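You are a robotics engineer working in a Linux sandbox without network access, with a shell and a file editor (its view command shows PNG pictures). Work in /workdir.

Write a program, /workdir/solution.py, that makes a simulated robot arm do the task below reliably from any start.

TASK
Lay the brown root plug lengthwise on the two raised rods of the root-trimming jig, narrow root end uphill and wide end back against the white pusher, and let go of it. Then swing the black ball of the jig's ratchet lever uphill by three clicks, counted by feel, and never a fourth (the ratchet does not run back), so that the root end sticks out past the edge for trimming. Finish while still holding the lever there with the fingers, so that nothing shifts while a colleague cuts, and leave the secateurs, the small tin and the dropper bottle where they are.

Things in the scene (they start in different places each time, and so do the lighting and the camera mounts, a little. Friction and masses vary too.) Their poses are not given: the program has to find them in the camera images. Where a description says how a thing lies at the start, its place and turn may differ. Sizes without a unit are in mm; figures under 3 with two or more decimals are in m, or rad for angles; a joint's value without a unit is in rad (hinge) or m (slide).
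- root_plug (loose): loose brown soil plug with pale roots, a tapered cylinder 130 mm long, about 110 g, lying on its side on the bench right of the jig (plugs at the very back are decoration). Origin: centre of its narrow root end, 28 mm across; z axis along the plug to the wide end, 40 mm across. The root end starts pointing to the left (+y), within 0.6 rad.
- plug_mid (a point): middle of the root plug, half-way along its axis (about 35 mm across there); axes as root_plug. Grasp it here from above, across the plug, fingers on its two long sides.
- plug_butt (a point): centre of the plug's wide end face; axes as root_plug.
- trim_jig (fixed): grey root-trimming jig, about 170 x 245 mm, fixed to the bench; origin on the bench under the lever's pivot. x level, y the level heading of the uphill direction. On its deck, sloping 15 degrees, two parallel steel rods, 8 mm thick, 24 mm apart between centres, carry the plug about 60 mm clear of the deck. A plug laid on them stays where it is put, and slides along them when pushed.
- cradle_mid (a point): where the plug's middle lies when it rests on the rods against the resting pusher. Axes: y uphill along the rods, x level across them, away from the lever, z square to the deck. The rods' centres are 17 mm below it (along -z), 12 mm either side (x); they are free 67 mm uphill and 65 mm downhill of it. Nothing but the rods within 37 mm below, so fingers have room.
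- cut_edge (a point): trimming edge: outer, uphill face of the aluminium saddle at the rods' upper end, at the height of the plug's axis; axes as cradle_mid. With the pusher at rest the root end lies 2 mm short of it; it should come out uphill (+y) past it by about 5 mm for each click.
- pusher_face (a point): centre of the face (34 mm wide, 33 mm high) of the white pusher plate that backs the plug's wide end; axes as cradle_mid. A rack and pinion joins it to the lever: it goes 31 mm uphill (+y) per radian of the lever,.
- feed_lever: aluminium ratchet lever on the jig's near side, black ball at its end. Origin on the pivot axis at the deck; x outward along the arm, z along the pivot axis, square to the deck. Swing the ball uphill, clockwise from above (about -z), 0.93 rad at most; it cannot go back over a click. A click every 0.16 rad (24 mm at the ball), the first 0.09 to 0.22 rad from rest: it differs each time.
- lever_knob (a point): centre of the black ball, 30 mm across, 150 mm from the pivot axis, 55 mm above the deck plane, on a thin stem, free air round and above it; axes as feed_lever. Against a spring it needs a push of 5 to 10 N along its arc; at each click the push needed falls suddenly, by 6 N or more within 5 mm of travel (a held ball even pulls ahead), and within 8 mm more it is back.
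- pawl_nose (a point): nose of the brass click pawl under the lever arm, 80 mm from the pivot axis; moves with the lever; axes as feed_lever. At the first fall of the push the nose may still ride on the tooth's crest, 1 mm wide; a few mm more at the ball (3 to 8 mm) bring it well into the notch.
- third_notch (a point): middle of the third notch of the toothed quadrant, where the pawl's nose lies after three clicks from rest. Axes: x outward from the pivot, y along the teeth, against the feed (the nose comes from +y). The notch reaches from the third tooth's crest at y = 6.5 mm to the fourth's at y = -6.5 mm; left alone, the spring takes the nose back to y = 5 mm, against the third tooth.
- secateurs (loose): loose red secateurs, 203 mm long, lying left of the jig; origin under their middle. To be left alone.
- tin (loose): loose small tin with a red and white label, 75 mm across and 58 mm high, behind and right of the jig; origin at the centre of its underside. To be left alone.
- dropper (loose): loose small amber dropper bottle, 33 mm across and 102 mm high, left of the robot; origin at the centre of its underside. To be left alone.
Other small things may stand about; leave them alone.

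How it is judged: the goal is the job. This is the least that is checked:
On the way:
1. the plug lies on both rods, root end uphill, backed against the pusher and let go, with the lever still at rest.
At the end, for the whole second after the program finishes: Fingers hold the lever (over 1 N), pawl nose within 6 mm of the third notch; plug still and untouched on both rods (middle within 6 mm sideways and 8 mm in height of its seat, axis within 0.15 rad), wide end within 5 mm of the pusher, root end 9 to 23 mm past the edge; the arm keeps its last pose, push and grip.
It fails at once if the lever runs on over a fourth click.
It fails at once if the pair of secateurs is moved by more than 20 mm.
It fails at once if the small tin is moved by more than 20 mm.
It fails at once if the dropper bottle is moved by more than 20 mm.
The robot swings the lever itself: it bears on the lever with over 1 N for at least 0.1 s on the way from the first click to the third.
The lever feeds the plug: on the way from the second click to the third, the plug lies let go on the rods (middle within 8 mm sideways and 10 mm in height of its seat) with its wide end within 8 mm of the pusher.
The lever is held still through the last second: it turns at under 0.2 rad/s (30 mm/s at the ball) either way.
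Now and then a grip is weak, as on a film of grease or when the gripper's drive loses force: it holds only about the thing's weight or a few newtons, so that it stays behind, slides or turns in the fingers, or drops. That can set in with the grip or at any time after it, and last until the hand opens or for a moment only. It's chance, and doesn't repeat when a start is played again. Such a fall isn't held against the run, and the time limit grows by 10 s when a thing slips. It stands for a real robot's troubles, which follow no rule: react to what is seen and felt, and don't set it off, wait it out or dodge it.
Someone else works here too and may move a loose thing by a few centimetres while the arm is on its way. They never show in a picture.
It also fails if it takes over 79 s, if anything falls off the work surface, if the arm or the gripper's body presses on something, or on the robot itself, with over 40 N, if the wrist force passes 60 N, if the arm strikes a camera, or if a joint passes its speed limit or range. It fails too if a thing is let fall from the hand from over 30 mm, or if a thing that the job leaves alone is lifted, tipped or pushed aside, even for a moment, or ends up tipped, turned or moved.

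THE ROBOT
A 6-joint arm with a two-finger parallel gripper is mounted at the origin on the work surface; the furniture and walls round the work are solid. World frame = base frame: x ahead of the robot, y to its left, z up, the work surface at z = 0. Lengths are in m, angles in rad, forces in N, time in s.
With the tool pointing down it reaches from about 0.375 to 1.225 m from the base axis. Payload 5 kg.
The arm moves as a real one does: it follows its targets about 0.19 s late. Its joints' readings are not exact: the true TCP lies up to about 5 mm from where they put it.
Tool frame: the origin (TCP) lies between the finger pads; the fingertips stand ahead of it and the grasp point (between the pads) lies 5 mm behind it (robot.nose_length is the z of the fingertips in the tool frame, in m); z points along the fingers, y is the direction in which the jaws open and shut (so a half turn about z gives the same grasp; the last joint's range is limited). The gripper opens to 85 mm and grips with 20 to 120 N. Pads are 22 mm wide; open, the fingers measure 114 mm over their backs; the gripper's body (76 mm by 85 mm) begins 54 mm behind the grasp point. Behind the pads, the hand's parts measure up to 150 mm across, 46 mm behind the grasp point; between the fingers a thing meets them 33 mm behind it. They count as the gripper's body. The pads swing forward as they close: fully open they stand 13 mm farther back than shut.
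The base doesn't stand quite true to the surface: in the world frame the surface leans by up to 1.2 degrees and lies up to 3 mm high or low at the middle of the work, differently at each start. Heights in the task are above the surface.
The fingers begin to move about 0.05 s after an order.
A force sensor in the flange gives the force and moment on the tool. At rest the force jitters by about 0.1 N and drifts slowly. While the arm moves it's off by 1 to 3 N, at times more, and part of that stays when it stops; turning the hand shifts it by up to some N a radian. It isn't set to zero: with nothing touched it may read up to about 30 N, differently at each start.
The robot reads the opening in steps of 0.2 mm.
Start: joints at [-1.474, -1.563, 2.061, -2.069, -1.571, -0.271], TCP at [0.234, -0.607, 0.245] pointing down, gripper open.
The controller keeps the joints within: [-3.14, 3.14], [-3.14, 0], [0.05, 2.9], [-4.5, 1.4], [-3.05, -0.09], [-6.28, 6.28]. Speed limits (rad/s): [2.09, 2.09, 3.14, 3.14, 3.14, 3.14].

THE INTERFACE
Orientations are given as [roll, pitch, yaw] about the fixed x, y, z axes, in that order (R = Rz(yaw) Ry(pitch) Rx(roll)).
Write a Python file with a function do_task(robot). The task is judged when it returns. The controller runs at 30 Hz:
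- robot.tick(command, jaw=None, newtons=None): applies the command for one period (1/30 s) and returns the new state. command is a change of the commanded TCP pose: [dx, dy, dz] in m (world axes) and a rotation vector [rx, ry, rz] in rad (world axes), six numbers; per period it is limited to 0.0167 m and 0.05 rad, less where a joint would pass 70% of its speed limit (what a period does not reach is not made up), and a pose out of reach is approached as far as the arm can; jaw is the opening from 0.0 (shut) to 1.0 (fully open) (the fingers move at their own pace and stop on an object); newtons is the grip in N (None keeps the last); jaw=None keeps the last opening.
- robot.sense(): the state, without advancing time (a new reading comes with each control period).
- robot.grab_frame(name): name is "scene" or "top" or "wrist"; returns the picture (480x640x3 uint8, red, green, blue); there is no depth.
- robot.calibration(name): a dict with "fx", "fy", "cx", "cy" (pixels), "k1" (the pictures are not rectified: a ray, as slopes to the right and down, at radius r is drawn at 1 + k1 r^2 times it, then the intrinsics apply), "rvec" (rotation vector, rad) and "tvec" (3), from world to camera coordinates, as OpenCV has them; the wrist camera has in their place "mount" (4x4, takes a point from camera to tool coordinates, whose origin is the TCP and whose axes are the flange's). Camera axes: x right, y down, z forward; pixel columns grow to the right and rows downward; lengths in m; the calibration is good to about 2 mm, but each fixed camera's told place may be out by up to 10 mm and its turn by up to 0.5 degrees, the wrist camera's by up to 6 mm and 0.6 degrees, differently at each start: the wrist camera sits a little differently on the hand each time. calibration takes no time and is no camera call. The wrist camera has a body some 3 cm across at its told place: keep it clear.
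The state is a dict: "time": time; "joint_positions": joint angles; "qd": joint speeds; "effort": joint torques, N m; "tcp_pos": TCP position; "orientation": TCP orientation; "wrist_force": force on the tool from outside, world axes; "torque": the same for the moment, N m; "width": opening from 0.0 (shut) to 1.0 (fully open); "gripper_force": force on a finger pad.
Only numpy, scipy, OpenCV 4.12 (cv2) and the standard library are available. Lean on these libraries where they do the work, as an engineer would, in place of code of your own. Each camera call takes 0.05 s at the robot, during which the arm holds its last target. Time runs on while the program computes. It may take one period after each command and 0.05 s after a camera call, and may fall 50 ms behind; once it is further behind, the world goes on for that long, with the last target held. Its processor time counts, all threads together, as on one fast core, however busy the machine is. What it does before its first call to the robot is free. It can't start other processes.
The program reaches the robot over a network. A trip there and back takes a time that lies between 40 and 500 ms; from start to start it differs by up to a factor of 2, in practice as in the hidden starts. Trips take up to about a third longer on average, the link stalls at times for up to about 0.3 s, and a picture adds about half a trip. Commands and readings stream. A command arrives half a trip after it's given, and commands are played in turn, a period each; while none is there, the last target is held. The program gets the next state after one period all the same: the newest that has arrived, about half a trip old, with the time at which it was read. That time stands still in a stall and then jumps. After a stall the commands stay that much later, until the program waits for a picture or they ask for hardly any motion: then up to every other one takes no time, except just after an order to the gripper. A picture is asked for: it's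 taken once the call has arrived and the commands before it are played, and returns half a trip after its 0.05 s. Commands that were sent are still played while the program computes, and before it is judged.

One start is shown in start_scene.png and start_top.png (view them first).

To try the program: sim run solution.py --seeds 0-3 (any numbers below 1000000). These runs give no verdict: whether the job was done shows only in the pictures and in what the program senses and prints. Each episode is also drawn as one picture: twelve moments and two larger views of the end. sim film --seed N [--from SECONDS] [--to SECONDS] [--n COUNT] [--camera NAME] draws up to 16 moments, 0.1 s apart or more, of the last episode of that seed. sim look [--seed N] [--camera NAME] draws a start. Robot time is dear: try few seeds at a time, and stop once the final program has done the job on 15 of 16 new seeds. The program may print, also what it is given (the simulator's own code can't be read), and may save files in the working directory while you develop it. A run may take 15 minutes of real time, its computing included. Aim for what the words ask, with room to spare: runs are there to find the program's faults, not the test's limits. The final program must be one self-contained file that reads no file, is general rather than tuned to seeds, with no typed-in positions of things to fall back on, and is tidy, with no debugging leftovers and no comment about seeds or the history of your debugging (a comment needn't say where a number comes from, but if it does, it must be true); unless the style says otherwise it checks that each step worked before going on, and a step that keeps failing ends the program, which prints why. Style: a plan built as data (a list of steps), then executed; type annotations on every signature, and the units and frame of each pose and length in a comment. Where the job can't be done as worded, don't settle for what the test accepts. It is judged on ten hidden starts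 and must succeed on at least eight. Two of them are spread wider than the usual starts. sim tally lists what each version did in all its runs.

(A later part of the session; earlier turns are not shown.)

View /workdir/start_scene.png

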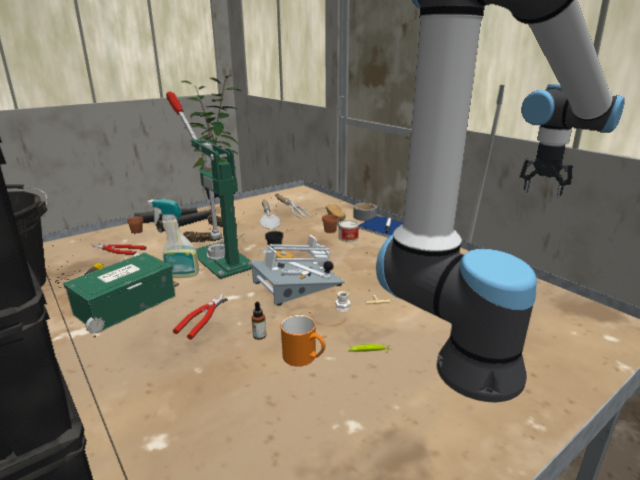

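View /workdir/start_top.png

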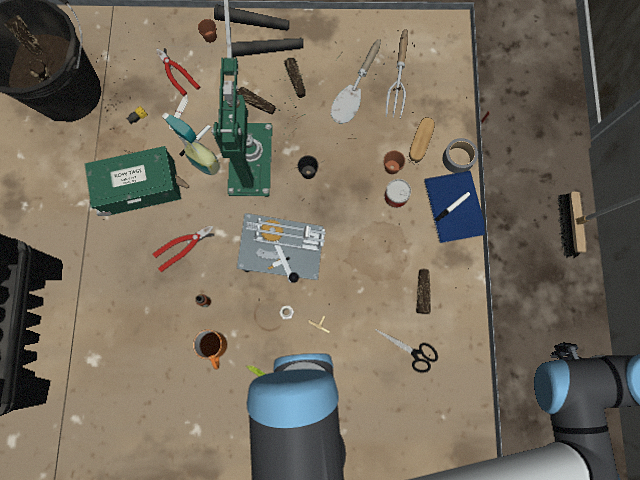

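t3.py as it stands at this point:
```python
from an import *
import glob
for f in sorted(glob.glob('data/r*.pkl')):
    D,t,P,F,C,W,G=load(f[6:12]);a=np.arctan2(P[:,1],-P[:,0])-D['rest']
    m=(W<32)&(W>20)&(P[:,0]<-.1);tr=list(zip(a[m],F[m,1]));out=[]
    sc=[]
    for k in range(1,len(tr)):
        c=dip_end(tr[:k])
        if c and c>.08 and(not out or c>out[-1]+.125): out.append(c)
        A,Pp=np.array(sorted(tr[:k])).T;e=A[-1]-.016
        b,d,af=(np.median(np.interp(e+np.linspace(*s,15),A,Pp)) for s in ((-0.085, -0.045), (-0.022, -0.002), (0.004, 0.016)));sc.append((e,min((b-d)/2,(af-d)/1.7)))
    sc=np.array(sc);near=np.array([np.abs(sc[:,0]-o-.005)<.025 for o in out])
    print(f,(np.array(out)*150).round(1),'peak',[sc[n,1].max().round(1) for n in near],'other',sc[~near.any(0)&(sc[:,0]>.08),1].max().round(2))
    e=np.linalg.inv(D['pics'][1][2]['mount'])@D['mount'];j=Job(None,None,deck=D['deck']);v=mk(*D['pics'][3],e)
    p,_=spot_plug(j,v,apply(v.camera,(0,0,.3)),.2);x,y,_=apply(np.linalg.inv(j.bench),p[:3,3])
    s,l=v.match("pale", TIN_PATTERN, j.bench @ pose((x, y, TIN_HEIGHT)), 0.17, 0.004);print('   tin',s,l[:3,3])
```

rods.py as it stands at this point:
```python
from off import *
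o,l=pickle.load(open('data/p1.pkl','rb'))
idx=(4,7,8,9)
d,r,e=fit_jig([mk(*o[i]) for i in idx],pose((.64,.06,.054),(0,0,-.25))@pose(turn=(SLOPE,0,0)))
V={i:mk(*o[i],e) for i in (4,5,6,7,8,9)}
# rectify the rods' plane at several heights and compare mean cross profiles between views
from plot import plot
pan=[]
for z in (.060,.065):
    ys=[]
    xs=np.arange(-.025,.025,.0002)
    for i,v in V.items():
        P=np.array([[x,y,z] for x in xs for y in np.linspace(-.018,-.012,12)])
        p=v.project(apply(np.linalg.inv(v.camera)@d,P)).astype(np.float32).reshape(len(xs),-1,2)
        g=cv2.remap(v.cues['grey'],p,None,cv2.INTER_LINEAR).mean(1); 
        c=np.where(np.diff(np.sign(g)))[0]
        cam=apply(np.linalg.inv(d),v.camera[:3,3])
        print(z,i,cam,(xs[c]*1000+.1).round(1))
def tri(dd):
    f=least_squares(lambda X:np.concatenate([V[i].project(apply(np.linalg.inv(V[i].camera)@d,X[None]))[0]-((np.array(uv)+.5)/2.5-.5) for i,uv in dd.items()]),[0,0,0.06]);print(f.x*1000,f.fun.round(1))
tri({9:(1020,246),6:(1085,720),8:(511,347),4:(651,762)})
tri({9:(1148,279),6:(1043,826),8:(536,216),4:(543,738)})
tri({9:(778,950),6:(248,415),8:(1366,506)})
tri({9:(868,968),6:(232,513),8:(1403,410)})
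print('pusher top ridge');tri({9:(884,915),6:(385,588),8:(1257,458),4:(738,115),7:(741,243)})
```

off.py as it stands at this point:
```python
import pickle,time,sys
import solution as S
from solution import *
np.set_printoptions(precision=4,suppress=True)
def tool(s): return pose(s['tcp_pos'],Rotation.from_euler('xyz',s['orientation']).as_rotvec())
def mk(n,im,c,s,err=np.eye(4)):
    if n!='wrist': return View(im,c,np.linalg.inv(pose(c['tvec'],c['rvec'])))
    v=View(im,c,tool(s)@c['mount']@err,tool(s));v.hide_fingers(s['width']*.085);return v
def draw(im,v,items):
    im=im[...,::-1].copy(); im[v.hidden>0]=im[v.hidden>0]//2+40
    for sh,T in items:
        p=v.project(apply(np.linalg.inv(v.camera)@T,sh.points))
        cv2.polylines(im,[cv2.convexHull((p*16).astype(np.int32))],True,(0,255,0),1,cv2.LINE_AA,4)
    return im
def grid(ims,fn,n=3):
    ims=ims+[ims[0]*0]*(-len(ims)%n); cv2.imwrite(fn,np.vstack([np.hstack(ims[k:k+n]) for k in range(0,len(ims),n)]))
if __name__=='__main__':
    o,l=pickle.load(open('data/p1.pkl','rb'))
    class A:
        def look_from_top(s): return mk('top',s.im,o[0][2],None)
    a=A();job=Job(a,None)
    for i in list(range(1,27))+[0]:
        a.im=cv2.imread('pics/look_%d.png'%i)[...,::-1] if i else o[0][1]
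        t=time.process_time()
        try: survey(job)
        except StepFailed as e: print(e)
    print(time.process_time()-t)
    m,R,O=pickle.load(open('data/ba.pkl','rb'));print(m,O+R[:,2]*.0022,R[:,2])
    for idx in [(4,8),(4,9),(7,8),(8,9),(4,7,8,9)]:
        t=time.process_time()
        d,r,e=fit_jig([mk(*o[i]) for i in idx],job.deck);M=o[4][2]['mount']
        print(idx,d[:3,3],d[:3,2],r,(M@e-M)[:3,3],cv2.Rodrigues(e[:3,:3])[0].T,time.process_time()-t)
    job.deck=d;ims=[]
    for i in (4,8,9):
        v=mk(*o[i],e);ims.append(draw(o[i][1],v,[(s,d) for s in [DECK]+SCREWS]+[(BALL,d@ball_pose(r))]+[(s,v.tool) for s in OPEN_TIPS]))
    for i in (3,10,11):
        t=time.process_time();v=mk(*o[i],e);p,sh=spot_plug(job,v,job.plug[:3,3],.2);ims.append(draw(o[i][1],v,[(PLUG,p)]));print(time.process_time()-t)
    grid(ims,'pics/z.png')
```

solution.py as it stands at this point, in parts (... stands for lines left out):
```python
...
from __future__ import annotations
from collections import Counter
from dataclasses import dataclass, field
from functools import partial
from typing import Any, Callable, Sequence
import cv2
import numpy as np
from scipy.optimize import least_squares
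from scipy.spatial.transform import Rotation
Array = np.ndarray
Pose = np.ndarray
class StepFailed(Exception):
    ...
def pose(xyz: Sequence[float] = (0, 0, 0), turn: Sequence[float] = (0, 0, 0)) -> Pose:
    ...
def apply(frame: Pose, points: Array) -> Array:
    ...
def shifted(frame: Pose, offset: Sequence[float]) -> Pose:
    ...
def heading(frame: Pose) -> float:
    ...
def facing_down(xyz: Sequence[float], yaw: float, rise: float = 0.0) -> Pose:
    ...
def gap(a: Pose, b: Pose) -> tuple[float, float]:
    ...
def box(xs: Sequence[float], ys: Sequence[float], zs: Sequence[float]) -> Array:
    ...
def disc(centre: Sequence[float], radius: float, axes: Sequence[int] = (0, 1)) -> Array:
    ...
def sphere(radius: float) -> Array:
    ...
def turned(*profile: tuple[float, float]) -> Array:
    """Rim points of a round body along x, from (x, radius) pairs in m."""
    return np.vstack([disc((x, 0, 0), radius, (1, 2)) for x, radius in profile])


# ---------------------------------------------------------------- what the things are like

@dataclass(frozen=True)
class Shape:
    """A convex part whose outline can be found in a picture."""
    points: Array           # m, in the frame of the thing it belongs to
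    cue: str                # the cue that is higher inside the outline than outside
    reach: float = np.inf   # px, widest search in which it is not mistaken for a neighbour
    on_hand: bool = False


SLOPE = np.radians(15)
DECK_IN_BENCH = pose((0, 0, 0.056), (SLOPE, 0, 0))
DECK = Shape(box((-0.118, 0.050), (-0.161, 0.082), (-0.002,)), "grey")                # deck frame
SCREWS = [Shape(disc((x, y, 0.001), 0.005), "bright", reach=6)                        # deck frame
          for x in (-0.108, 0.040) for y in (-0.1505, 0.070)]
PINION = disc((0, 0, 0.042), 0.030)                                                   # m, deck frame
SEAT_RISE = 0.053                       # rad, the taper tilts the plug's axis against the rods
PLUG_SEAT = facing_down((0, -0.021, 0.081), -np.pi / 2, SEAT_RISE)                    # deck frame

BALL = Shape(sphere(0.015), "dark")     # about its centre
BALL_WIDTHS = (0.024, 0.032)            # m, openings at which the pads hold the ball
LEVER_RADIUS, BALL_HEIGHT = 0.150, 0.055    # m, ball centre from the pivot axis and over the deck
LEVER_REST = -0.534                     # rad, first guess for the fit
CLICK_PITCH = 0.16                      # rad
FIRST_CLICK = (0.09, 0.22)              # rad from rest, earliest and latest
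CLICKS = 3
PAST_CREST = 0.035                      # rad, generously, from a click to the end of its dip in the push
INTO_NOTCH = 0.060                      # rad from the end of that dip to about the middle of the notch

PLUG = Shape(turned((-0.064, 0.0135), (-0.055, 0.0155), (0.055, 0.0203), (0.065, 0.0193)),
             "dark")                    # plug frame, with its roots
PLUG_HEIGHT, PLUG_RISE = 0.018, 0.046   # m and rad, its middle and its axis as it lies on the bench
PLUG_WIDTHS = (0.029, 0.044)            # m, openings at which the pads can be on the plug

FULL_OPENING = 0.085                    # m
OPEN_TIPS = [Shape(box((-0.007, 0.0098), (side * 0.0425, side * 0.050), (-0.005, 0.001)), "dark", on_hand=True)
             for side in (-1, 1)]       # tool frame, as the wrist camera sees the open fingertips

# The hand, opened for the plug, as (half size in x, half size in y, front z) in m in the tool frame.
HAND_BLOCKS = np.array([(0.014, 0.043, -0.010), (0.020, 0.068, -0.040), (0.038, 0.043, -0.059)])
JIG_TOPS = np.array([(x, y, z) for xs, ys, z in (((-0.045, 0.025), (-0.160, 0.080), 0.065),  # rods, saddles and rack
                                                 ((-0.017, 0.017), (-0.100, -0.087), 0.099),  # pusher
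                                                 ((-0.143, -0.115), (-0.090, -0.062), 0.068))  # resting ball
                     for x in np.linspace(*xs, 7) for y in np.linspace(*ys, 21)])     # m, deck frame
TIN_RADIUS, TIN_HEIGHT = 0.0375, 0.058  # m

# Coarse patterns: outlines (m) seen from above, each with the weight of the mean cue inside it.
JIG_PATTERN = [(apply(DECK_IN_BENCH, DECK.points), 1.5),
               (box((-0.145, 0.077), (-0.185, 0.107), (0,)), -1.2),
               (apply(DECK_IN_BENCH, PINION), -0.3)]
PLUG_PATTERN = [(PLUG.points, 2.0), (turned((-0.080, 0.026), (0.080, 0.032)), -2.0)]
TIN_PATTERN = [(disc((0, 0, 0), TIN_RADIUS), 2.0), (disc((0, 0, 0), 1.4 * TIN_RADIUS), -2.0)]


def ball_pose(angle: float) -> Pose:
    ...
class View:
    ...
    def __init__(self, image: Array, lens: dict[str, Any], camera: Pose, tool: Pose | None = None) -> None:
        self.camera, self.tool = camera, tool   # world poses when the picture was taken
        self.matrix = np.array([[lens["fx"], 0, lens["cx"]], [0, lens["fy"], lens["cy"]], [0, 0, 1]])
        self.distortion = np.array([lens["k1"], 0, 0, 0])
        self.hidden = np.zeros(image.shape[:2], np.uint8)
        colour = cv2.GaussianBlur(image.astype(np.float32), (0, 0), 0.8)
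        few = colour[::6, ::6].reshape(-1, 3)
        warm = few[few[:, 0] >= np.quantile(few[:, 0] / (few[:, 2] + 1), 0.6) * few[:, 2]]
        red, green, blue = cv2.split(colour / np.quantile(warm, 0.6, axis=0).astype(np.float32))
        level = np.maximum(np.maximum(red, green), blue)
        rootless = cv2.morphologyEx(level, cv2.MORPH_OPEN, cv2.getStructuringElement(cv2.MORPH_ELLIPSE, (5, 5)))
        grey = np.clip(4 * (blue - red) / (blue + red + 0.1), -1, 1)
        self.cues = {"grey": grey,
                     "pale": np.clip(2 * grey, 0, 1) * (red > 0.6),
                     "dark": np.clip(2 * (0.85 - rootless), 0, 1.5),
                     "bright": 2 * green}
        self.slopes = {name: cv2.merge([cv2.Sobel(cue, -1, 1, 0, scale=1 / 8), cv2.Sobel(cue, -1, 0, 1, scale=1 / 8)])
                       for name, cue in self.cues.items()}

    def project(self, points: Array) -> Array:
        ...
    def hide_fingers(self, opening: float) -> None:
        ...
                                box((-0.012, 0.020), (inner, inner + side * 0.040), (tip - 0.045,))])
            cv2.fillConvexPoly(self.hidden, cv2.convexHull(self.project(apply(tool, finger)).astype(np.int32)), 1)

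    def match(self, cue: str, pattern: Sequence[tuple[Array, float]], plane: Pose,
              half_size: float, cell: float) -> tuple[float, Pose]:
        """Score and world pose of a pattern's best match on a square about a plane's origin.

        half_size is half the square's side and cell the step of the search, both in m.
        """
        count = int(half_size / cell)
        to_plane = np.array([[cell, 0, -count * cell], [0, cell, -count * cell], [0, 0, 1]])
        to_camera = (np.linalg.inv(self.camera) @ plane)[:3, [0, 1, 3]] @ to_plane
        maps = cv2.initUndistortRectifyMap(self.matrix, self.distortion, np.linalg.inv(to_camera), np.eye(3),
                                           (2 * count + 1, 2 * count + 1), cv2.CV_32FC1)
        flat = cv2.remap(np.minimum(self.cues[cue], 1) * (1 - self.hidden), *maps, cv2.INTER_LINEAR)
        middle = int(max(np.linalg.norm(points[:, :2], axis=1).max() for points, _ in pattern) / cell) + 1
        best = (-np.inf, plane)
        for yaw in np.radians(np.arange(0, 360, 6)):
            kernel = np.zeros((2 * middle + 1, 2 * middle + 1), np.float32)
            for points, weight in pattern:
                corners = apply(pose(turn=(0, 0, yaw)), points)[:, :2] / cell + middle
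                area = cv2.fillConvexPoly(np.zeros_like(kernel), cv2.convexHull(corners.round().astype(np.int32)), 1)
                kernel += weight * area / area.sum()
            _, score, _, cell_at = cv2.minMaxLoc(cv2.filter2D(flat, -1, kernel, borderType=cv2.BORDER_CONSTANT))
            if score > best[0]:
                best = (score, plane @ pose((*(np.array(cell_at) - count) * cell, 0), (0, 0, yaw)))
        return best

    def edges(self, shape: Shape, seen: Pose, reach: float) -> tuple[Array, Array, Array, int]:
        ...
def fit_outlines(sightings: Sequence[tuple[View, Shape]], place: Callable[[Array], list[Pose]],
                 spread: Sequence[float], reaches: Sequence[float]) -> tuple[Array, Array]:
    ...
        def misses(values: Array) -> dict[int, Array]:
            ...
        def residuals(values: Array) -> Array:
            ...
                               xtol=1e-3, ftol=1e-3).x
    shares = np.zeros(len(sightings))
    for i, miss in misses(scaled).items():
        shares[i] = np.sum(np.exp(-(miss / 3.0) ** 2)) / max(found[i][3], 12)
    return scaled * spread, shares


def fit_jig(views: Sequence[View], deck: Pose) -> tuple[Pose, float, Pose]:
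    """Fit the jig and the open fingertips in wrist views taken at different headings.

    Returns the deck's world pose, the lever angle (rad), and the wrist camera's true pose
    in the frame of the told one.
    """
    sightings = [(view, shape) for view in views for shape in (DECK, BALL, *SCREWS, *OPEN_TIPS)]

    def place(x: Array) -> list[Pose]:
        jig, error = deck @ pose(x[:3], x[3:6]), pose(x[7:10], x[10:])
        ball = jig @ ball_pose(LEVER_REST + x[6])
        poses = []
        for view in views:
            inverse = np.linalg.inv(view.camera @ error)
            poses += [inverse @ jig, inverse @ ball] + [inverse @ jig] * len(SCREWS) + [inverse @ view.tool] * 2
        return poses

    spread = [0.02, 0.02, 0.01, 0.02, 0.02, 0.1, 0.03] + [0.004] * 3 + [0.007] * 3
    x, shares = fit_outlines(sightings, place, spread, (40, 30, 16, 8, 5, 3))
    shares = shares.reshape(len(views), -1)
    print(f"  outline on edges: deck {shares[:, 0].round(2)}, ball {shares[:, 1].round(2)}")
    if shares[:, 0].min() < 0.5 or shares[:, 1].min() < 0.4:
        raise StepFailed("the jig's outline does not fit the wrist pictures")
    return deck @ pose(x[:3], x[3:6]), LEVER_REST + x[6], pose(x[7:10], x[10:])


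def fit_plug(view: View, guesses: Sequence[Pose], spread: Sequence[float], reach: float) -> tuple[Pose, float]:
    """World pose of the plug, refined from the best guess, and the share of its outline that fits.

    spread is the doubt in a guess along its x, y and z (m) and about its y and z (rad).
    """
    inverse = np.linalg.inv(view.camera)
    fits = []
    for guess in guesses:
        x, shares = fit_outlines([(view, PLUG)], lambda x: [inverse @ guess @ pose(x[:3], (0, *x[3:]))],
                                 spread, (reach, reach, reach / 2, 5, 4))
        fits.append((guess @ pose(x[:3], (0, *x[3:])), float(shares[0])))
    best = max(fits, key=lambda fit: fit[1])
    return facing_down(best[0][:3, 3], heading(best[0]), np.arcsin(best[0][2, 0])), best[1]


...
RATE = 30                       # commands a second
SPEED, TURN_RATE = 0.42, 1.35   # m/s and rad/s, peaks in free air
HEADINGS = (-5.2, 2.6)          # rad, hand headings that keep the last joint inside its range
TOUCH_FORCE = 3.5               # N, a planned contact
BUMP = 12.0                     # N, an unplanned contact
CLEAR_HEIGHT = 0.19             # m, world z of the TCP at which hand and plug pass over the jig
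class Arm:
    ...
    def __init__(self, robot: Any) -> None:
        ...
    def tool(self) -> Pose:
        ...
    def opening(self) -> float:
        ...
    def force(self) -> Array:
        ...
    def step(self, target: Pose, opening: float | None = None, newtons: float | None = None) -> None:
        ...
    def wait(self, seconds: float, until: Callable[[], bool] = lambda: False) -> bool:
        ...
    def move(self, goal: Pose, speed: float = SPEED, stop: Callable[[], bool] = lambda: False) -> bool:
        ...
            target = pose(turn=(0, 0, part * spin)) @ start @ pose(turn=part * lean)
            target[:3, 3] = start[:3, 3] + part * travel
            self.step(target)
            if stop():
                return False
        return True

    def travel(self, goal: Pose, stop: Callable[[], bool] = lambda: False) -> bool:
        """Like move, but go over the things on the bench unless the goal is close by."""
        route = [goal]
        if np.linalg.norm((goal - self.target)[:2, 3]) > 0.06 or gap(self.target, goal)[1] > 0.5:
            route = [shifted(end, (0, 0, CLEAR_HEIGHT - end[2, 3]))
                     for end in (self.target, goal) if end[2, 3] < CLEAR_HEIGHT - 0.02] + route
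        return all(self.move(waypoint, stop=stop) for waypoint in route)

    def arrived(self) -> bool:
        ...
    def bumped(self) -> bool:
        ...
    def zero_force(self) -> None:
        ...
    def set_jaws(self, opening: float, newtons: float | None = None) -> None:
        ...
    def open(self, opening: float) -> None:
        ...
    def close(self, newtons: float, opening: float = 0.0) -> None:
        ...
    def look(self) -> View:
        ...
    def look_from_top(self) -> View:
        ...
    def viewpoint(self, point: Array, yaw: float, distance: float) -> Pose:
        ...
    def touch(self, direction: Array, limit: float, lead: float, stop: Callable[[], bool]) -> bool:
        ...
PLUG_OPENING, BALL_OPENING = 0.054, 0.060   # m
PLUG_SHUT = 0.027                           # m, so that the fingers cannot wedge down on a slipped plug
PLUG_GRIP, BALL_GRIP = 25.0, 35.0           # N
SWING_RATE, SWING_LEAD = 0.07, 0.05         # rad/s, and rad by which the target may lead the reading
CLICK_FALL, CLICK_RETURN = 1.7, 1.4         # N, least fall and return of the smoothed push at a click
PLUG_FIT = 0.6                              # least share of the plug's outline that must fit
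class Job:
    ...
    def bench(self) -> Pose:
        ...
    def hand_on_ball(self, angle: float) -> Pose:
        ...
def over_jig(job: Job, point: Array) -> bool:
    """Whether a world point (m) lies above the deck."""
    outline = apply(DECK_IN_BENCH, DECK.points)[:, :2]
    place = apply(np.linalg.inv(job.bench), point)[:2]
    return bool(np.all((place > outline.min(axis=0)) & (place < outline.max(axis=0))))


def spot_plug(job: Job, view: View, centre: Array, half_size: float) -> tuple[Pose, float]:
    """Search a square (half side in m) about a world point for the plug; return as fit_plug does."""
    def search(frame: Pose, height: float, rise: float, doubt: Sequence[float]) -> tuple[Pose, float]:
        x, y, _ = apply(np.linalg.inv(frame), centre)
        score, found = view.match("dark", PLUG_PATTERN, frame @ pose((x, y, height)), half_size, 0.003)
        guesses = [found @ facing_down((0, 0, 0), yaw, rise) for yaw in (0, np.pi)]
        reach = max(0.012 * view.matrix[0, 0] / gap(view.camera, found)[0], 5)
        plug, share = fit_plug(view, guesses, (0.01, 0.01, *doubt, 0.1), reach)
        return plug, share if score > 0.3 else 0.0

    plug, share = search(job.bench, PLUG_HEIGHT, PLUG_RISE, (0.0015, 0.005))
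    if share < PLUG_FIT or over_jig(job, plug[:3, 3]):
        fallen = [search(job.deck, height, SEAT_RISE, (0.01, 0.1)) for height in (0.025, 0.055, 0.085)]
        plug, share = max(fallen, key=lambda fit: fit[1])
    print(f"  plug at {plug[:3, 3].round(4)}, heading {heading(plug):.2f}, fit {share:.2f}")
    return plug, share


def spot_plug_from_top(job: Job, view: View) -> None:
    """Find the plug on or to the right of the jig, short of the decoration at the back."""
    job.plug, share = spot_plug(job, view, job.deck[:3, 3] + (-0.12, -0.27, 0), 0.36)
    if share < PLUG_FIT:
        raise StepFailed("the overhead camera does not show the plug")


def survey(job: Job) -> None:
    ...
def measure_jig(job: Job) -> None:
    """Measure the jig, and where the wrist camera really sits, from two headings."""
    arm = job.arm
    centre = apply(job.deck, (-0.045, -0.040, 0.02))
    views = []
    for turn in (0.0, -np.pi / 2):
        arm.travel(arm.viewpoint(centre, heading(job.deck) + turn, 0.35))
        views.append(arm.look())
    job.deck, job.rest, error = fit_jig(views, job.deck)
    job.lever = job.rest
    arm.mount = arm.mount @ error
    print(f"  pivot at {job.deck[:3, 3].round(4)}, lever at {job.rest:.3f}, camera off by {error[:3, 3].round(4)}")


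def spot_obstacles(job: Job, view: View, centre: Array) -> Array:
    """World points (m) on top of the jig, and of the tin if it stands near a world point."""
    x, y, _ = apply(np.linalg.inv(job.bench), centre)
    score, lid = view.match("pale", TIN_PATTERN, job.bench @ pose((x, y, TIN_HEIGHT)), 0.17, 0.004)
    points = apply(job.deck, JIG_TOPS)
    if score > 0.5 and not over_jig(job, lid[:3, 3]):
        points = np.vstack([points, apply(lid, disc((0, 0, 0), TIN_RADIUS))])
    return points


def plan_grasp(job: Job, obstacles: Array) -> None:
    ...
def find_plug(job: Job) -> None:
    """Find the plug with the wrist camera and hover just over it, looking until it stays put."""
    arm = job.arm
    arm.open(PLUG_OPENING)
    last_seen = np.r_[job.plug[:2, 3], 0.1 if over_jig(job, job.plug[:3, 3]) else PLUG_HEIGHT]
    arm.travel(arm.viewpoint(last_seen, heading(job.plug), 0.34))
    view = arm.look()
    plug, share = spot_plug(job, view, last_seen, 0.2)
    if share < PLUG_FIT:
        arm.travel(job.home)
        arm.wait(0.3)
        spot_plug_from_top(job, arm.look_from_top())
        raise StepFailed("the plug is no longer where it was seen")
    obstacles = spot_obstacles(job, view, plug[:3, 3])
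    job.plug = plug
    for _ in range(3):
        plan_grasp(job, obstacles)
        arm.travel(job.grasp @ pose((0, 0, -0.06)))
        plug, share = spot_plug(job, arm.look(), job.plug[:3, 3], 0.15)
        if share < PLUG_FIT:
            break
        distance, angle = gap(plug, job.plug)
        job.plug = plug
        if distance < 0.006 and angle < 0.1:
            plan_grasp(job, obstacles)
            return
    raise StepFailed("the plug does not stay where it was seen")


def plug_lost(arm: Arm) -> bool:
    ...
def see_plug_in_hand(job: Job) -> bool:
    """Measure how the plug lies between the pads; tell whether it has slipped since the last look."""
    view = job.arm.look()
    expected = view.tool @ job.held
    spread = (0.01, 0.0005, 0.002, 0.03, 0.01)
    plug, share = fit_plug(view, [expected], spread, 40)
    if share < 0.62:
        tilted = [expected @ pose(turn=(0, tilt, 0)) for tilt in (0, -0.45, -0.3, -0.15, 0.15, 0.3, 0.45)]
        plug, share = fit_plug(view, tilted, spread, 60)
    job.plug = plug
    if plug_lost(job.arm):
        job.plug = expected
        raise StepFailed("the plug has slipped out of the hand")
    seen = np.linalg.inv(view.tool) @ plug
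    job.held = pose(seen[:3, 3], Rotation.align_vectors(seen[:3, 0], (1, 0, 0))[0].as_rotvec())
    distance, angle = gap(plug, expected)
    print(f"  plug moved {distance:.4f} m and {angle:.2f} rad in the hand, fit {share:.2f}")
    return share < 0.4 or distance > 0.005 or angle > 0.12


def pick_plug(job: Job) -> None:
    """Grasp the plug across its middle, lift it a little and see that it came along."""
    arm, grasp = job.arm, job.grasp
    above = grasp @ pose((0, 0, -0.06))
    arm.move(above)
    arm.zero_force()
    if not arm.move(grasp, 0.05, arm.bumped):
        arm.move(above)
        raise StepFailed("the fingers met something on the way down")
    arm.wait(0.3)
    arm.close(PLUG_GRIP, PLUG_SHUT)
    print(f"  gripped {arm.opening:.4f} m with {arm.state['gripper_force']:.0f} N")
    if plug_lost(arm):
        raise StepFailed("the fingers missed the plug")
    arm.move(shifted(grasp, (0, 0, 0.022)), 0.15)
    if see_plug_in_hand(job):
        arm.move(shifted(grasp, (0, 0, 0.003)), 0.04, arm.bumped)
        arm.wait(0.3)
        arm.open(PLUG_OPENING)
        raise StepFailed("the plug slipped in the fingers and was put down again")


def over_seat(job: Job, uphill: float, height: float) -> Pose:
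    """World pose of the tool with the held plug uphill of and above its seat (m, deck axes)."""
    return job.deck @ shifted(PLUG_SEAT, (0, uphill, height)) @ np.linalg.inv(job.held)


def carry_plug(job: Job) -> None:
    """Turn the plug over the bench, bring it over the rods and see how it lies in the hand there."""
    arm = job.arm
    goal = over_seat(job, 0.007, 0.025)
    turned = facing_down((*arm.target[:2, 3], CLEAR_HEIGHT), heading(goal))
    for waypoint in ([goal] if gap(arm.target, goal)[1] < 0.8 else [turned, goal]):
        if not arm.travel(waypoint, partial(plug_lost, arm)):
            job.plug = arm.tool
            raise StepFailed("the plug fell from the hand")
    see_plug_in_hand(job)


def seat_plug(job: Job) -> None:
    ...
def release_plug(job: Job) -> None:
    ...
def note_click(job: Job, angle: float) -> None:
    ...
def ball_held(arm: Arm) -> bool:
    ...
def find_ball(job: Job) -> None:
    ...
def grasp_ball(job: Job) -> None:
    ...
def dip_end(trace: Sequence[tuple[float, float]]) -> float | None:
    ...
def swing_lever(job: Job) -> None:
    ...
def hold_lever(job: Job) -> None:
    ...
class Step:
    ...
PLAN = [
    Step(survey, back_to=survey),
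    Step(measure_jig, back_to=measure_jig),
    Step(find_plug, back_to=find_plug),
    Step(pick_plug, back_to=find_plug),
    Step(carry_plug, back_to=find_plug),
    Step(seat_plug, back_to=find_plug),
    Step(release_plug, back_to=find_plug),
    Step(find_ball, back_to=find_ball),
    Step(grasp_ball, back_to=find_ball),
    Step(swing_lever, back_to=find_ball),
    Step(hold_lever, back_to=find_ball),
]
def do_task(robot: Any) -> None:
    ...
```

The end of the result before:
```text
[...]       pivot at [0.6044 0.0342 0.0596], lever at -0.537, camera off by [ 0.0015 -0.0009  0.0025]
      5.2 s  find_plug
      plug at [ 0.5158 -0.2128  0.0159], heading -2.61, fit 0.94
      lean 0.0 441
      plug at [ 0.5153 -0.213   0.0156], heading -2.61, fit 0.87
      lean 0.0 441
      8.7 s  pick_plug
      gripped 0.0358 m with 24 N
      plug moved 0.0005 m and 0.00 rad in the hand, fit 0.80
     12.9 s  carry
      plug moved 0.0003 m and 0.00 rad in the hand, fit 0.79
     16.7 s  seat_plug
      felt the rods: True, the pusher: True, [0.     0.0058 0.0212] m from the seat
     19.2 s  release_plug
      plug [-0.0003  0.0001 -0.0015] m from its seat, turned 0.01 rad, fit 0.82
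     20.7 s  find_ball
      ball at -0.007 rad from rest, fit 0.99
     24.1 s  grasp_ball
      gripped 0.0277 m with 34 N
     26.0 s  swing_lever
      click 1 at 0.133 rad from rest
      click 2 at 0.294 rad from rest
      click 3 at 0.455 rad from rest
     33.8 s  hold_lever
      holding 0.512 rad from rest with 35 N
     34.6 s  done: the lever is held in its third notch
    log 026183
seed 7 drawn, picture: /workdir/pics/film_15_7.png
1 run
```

```bash
cd /workdir; python3 - <<'E'
exec(open('ed.py').read())
between("PAST_CREST =","\nPLUG = Shape","""PAST_CREST = 0.025                      # rad from a tooth's crest to the foot of its notch, where the push returns
INTO_NOTCH = 0.060                      # rad from the foot of a notch to its middle
""")
rep("(-0.12, -0.27, 0), 0.36)","(-0.18, -0.30, 0), 0.42)")
rep("""    def travel(self, goal: Pose, stop: Callable[[], bool] = lambda: False) -> bool:""","""    def travel(self, goal: Pose, speed: float = SPEED, stop: Callable[[], bool] = lambda: False) -> bool:""")
rep("self.move(waypoint, stop=stop)","self.move(waypoint, speed, stop)")
rep("arm.travel(waypoint, partial","arm.travel(waypoint, 0.25, partial")
between("    job.plug = plug\n    if plug_lost(job.arm):","def pick_plug",'''    job.plug = expected
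    if plug_lost(job.arm):
        raise StepFailed("the plug has slipped out of the hand")
    distance, angle = gap(plug, expected)
    print(f"  plug moved {distance:.4f} m and {angle:.2f} rad in the hand, fit {share:.2f}")
    if share < 0.45:
        return True
    seen = np.linalg.inv(view.tool) @ plug
    job.held = pose(seen[:3, 3], Rotation.align_vectors(seen[:3, 0], (1, 0, 0))[0].as_rotvec())
    return distance > 0.006 or angle > 0.12


''')
between("    if see_plug_in_hand(job):","def over_seat",'''    if see_plug_in_hand(job) or arm.state["gripper_force"] < PLUG_GRIP / 3:
        arm.touch(np.array([0, 0, -1.0]), 0.020, 0.0028, partial(plug_lost, arm))
        arm.open(PLUG_OPENING)
        raise StepFailed("the grip was weak, so the plug was put down again")


''')
save()
E
cat > t4.py <<'E'
from off import *
import glob,io,contextlib
rng=np.random.default_rng(0)
for f in sorted(glob.glob('data/r*.pkl')):
    D=pickle.load(open(f,'rb'));V=[mk(*p) for p in D['pics'][1:3]];res=[]
    for k in range(8):
        b=D['deck']@np.linalg.inv(DECK_IN_BENCH);a=rng.uniform(0,7)
        g=pose((b[0,3]+.022*np.cos(a),b[1,3]+.022*np.sin(a),0),(0,0,heading(b)+rng.choice([-1,1])*.12))@DECK_IN_BENCH
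        try:
            with contextlib.redirect_stdout(io.StringIO()): d,r,e=fit_jig(V,g)
            res.append(round(gap(d,D['deck'])[0]*1000,1))
        except StepFailed: res.append('F')
    print(f,res)
o,l=pickle.load(open('data/p1.pkl','rb'))
for i in range(1,27):
    im=cv2.imread('pics/look_%d.png'%i)[...,::-1].copy();v=mk('top',im,o[0][2],None)
    sj,J=v.match("grey", JIG_PATTERN, pose((0.7, 0, .056)), 0.55, 0.005)
    pl=pose((J[0,3]-.18,J[1,3]-.3,.018));s,p=v.match('dark',PLUG_PATTERN,pl,.42,.003)
    for T,r in((p,30),(J@pose((-.03,-.04,0)),50)):
        u=v.project(apply(np.linalg.inv(v.camera),T[None,:3,3]))[0];cv2.circle(v.hidden,tuple(map(int,u)),r,1,-1)
    s2,p2=v.match('dark',PLUG_PATTERN,pl,.42,.003);sj2,J2=v.match("grey", JIG_PATTERN, pose((0.7, 0, .056)), 0.55, 0.005)
    print(i,'plug %.2f next %.2f'%(s,s2),p[:2,3],p2[:2,3],'jig %.2f next %.2f'%(sj,sj2),J2[:2,3])
E
python3 t4.py
```

```text
data/r003566.pkl [0.1, 0.1, 0.1, 0.1, 0.1, 0.1, 0.1, 0.1]
data/r008163.pkl [0.1, 0.1, 0.0, 0.1, 0.0, 0.0, 0.0, 0.1]
data/r009125.pkl [0.1, 0.1, 0.1, 0.1, 0.1, 0.1, 0.1, 0.1]
data/r020961.pkl [0.1, 0.1, 0.2, 0.2, 0.1, 0.0, 0.1, 0.1]
data/r026183.pkl [0.0, 0.2, 0.2, 0.2, 0.2, 0.2, 0.2, 0.0]
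data/r028376.pkl [0.1, 0.1, 0.1, 0.1, 0.1, 0.1, 0.1, 0.1]
data/r030081.pkl ['F', 0.4, 0.4, 0.2, 1.2, 1.2, 'F', 0.3]
data/r031133.pkl ['F', 0.1, 0.1, 0.1, 0.1, 0.1, 0.0, 0.1]
1 plug 0.72 next 0.56 [ 0.601 -0.245] [0.835 0.247] jig 0.51 next 0.34 [0.93 0.22]
2 plug 0.75 next 0.59 [ 0.46  -0.405] [ 0.103 -0.054] jig 0.47 next 0.34 [1.045 0.205]
3 plug 0.77 next 0.58 [ 0.561 -0.301] [ 0.096 -0.043] jig 0.45 next 0.34 [1.04 0.18]
4 plug 0.73 next 0.38 [ 0.536 -0.256] [0.803 0.059] jig 0.48 next 0.35 [1.01  0.235]
5 plug 0.68 next 0.60 [ 0.42 -0.33] [0.819 0.237] jig 0.47 next 0.35 [1.03 0.21]
6 plug 0.61 next 0.45 [ 0.471 -0.274] [0.078 0.029] jig 0.44 next 0.38 [0.27 0.19]
7 plug 0.72 next 0.44 [ 0.542 -0.176] [ 0.092 -0.035] jig 0.49 next 0.36 [0.255 0.195]
8 plug 0.64 next 0.59 [ 0.534 -0.296] [0.795 0.253] jig 0.44 next 0.33 [1.015 0.235]
9 plug 0.71 next 0.40 [ 0.623 -0.215] [ 0.083 -0.602] jig 0.48 next 0.35 [1.045 0.145]
10 plug 0.68 next 0.36 [ 0.481 -0.316] [0.82  0.083] jig 0.47 next 0.32 [1.005 0.26 ]
11 plug 0.78 next 0.60 [ 0.448 -0.201] [ 0.082 -0.069] jig 0.50 next 0.35 [1.02 0.18]
12 plug 0.75 next 0.57 [ 0.626 -0.223] [0.818 0.23 ] jig 0.47 next 0.35 [1.03 0.19]
13 plug 0.64 next 0.57 [ 0.645 -0.231] [0.852 0.231] jig 0.44 next 0.36 [0.25  0.155]
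14 plug 0.76 next 0.51 [ 0.401 -0.355] [ 0.092 -0.064] jig 0.48 next 0.35 [1.025 0.195]
15 plug 0.62 next 0.57 [ 0.433 -0.352] [0.832 0.218] jig 0.44 next 0.33 [0.27  0.155]
16 plug 0.74 next 0.44 [ 0.487 -0.235] [ 0.112 -0.061] jig 0.47 next 0.34 [1.045 0.175]
17 plug 0.57 next 0.36 [ 0.523 -0.213] [ 0.088 -0.024] jig 0.45 next 0.34 [0.255 0.16 ]
18 plug 0.74 next 0.57 [ 0.432 -0.307] [0.819 0.209] jig 0.49 next 0.36 [1.04 0.16]
19 plug 0.70 next 0.57 [ 0.527 -0.15 ] [0.812 0.234] jig 0.44 next 0.34 [0.27  0.125]
20 plug 0.55 next 0.49 [ 0.563 -0.317] [0.074 0.076] jig 0.47 next 0.35 [1.01  0.255]
21 plug 0.62 next 0.39 [ 0.589 -0.21 ] [0.811 0.225] jig 0.44 next 0.29 [ 0.755 -0.43 ]
22 plug 0.69 next 0.41 [ 0.596 -0.237] [ 0.032 -0.642] jig 0.51 next 0.34 [1.015 0.175]
23 plug 0.68 next 0.61 [ 0.611 -0.291] [ 0.116 -0.09 ] jig 0.47 next 0.35 [1.025 0.24 ]
24 plug 0.67 next 0.53 [ 0.618 -0.216] [ 0.105 -0.051] jig 0.43 next 0.34 [1.055 0.185]
25 plug 0.59 next 0.39 [ 0.522 -0.21 ] [ 0.087 -0.105] jig 0.45 next 0.32 [1.035 0.24 ]
26 plug 0.63 next 0.38 [ 0.445 -0.216] [ 0.097 -0.015] jig 0.45 next 0.34 [0.26  0.195]
```

```bash
cd /workdir; python3 - <<'E'
exec(open('ed.py').read())
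rep('''        self.cues = {"grey": grey,
                     "pale": np.clip(2 * grey, 0, 1) * (red > 0.6),
                     "dark": np.clip(2 * (0.85 - rootless), 0, 1.5),
                     "bright": 2 * green}
''','''        dark = np.clip(2 * (0.85 - rootless), 0, 1.5)
        self.cues = {"grey": grey, "dark": dark, "bright": 2 * green,
                     "pale": np.clip(2 * grey, 0, 1) * (red > 0.6),
                     "soil": np.minimum(1.3 * dark, 1) * (red > 0.75 * green)}
''')
rep("np.minimum(self.cues[cue], 1) *","self.cues[cue] *")
rep('view.match("dark", PLUG','view.match("soil", PLUG')
rep("half_size: float, cell: float)","half_size: Sequence[float], cell: float)")
rep("best match on a square about a plane's origin.","best match on a rectangle about a plane's origin.")
rep("half_size is half the square's side and cell","half_size is half the rectangle's sides and cell")
rep("count = int(half_size / cell)","count = (np.array(half_size) / cell).astype(int)")
rep("[[cell, 0, -count * cell], [0, cell, -count * cell], [0, 0, 1]]","[[cell, 0, -count[0] * cell], [0, cell, -count[1] * cell], [0, 0, 1]]")
rep("(2 * count + 1, 2 * count + 1), cv2","(2 * count + 1).tolist(), cv2")
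rep("centre: Array, half_size: float)","centre: Array, half_size: Sequence[float])")
rep("Search a square (half side in m)","Search a rectangle (half sides in m)")
rep("(-0.18, -0.30, 0), 0.42)","(-0.08, -0.32, 0), (0.32, 0.40))")
rep("0.55, 0.005)","(0.4, 0.55), 0.005)")
rep("0.17, 0.004)","(0.17, 0.17), 0.004)")
rep("last_seen, 0.2)","last_seen, (0.22, 0.22))")
rep("job.plug[:3, 3], 0.15)","job.plug[:3, 3], (0.15, 0.15))")
rep("DECK.points), 1.5)","DECK.points), 1.7)");rep("PINION), -0.3)","PINION), -0.5)")
between("def fit_jig(","def fit_plug(",'''def fit_jig(views: Sequence[View], deck: Pose) -> tuple[float, Pose, float, Pose]:
    """Fit the jig, from a guess of the deck's pose, and the open fingertips in wrist views.

    The views must differ in heading. Returns the least share of the deck's or the ball's outline
    that fits, the deck's world pose, the lever angle (rad), and the wrist camera's true pose
    in the frame of the told one.
    """
    sightings = [(view, shape) for view in views for shape in (DECK, BALL, *SCREWS, *OPEN_TIPS)]

    def place(x: Array) -> list[Pose]:
        jig, error = deck @ pose(x[:3], x[3:6]), pose(x[7:10], x[10:])
        ball = jig @ ball_pose(LEVER_REST + x[6])
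        poses = []
        for view in views:
            inverse = np.linalg.inv(view.camera @ error)
            poses += [inverse @ jig, inverse @ ball] + [inverse @ jig] * len(SCREWS) + [inverse @ view.tool] * 2
        return poses

    spread = [0.02, 0.02, 0.01, 0.02, 0.02, 0.1, 0.03] + [0.004] * 3 + [0.007] * 3
    x, shares = fit_outlines(sightings, place, spread, (40, 30, 20, 12, 8, 5, 3))
    share = float(shares.reshape(len(views), -1)[:, :2].min())
    return share, deck @ pose(x[:3], x[3:6]), LEVER_REST + x[6], pose(x[7:10], x[10:])


''')
between("    job.deck, job.rest, error = fit_jig","def spot_obstacles",'''    guesses = [job.bench @ pose(turn=(0, 0, turn)) @ DECK_IN_BENCH for turn in (0, -0.08, 0.08)]
    share, deck, rest, error = max((fit_jig(views, guess) for guess in guesses), key=lambda fit: fit[0])
    print(f"  pivot at {deck[:3, 3].round(4)}, camera off by {error[:3, 3].round(4)} m, fit {share:.2f}")
    if share < 0.55:
        raise StepFailed("the jig's outline does not fit the wrist pictures")
    job.deck, job.rest, job.lever = deck, rest, rest
    arm.mount = arm.mount @ error


''')
save()
s=open('t4.py').read()
s=s.replace("d,r,e=fit_jig(V,g)","sh,d,r,e=max((fit_jig(V,g@np.linalg.inv(DECK_IN_BENCH)@pose(turn=(0,0,t))@DECK_IN_BENCH) for t in (0,-.08,.08)),key=lambda f:f[0])").replace("res.append(round(gap(d,D['deck'])[0]*1000,1))","res.append((round(gap(d,D['deck'])[0]*1000,1),round(sh,2)))").replace("'dark'","'soil'").replace("0.55, 0.005","(.4,.55),.005").replace(".42,",'(.32,.4),').replace("-.18","-.08").replace("]-.3,","]-.32,")
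open('t4.py','w').write(s)
E
python3 t4.py
```

```text
data/r003566.pkl [(0.1, 0.86), (0.1, 0.85), (0.1, 0.86), (0.1, 0.86), (0.1, 0.86), (0.1, 0.86), (0.1, 0.86), (0.1, 0.86)]
data/r008163.pkl [(0.1, 0.86), (0.0, 0.86), (0.0, 0.86), (0.1, 0.86), (0.0, 0.86), (0.0, 0.86), (0.0, 0.86), (0.2, 0.86)]
data/r009125.pkl [(0.2, 0.87), (0.0, 0.87), (0.0, 0.87), (0.1, 0.87), (0.2, 0.87), (0.0, 0.87), (0.2, 0.87), (0.2, 0.87)]
data/r020961.pkl [(0.1, 0.85), (0.2, 0.85), (0.2, 0.85), (0.2, 0.85), (0.2, 0.85), (0.1, 0.85), (0.0, 0.85), (0.0, 0.85)]
data/r026183.pkl [(0.0, 0.87), (0.1, 0.87), (0.2, 0.87), (0.2, 0.87), (0.2, 0.87), (0.0, 0.87), (0.1, 0.87), (0.0, 0.87)]
data/r028376.pkl [(0.0, 0.86), (0.0, 0.86), (0.1, 0.86), (0.1, 0.86), (0.1, 0.86), (0.1, 0.86), (0.1, 0.86), (0.1, 0.86)]
data/r030081.pkl [(0.5, 0.87), (0.1, 0.87), (0.1, 0.87), (0.3, 0.87), (0.7, 0.87), (1.6, 0.87), (0.5, 0.87), (0.3, 0.87)]
data/r031133.pkl [(0.0, 0.88), (0.1, 0.87), (0.1, 0.87), (0.1, 0.87), (0.1, 0.88), (0.1, 0.88), (0.1, 0.87), (0.1, 0.88)]
1 plug 0.80 next 0.44 [ 0.602 -0.247] [ 0.32  -0.508] jig 0.68 next 0.44 [1.055 0.22 ]
2 plug 0.83 next 0.40 [ 0.461 -0.407] [ 0.542 -0.626] jig 0.64 next 0.46 [1.045 0.205]
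3 plug 0.83 next 0.45 [ 0.561 -0.3  ] [ 0.303 -0.51 ] jig 0.61 next 0.44 [1.04 0.18]
4 plug 0.83 next 0.42 [ 0.534 -0.256] [ 0.3   -0.526] jig 0.65 next 0.48 [1.015 0.235]
5 plug 0.76 next 0.46 [ 0.417 -0.329] [ 0.315 -0.512] jig 0.64 next 0.48 [1.03 0.21]
6 plug 0.79 next 0.40 [ 0.471 -0.274] [ 0.504 -0.616] jig 0.59 next 0.39 [1.05  0.175]
7 plug 0.82 next 0.43 [ 0.54  -0.178] [ 0.3   -0.493] jig 0.66 next 0.46 [1.055 0.23 ]
8 plug 0.74 next 0.53 [ 0.534 -0.296] [ 0.285 -0.533] jig 0.60 next 0.46 [1.02  0.235]
9 plug 0.81 next 0.47 [ 0.621 -0.217] [ 0.333 -0.505] jig 0.64 next 0.46 [1.04  0.145]
10 plug 0.81 next 0.40 [ 0.481 -0.315] [ 0.592 -0.606] jig 0.62 next 0.42 [1.015 0.26 ]
11 plug 0.87 next 0.42 [ 0.446 -0.203] [ 0.245 -0.581] jig 0.67 next 0.48 [1.015 0.18 ]
12 plug 0.82 next 0.43 [ 0.627 -0.222] [ 0.303 -0.489] jig 0.63 next 0.47 [1.035 0.19 ]
13 plug 0.81 next 0.38 [ 0.646 -0.233] [ 0.34 -0.53] jig 0.59 next 0.40 [1.05  0.205]
14 plug 0.82 next 0.46 [ 0.4   -0.355] [ 0.265 -0.568] jig 0.64 next 0.48 [1.02  0.195]
15 plug 0.79 next 0.41 [ 0.433 -0.354] [ 0.88  -0.534] jig 0.59 next 0.38 [1.04 0.17]
16 plug 0.84 next 0.44 [ 0.488 -0.234] [ 0.323 -0.507] jig 0.63 next 0.46 [1.05 0.17]
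17 plug 0.74 next 0.40 [ 0.521 -0.215] [ 0.335 -0.53 ] jig 0.62 next 0.38 [1.07 0.22]
18 plug 0.81 next 0.52 [ 0.433 -0.306] [ 0.265 -0.546] jig 0.65 next 0.47 [1.035 0.155]
19 plug 0.83 next 0.44 [ 0.525 -0.152] [ 0.3   -0.503] jig 0.60 next 0.41 [ 0.86 -0.21]
20 plug 0.71 next 0.42 [ 0.566 -0.316] [ 0.593 -0.586] jig 0.63 next 0.48 [1.02  0.255]
21 plug 0.75 next 0.44 [ 0.59  -0.209] [ 0.497 -0.581] jig 0.60 next 0.37 [1.015 0.2  ]
22 plug 0.79 next 0.42 [ 0.596 -0.239] [ 0.293 -0.5  ] jig 0.68 next 0.47 [1.03  0.175]
23 plug 0.78 next 0.43 [ 0.609 -0.29 ] [ 0.315 -0.518] jig 0.62 next 0.48 [1.03 0.24]
24 plug 0.81 next 0.44 [ 0.618 -0.216] [ 0.318 -0.525] jig 0.58 next 0.45 [1.05  0.185]
25 plug 0.74 next 0.39 [ 0.522 -0.209] [ 0.615 -0.641] jig 0.60 next 0.44 [1.035 0.24 ]
26 plug 0.80 next 0.39 [ 0.445 -0.218] [ 0.313 -0.491] jig 0.60 next 0.44 [1.03 0.18]
```

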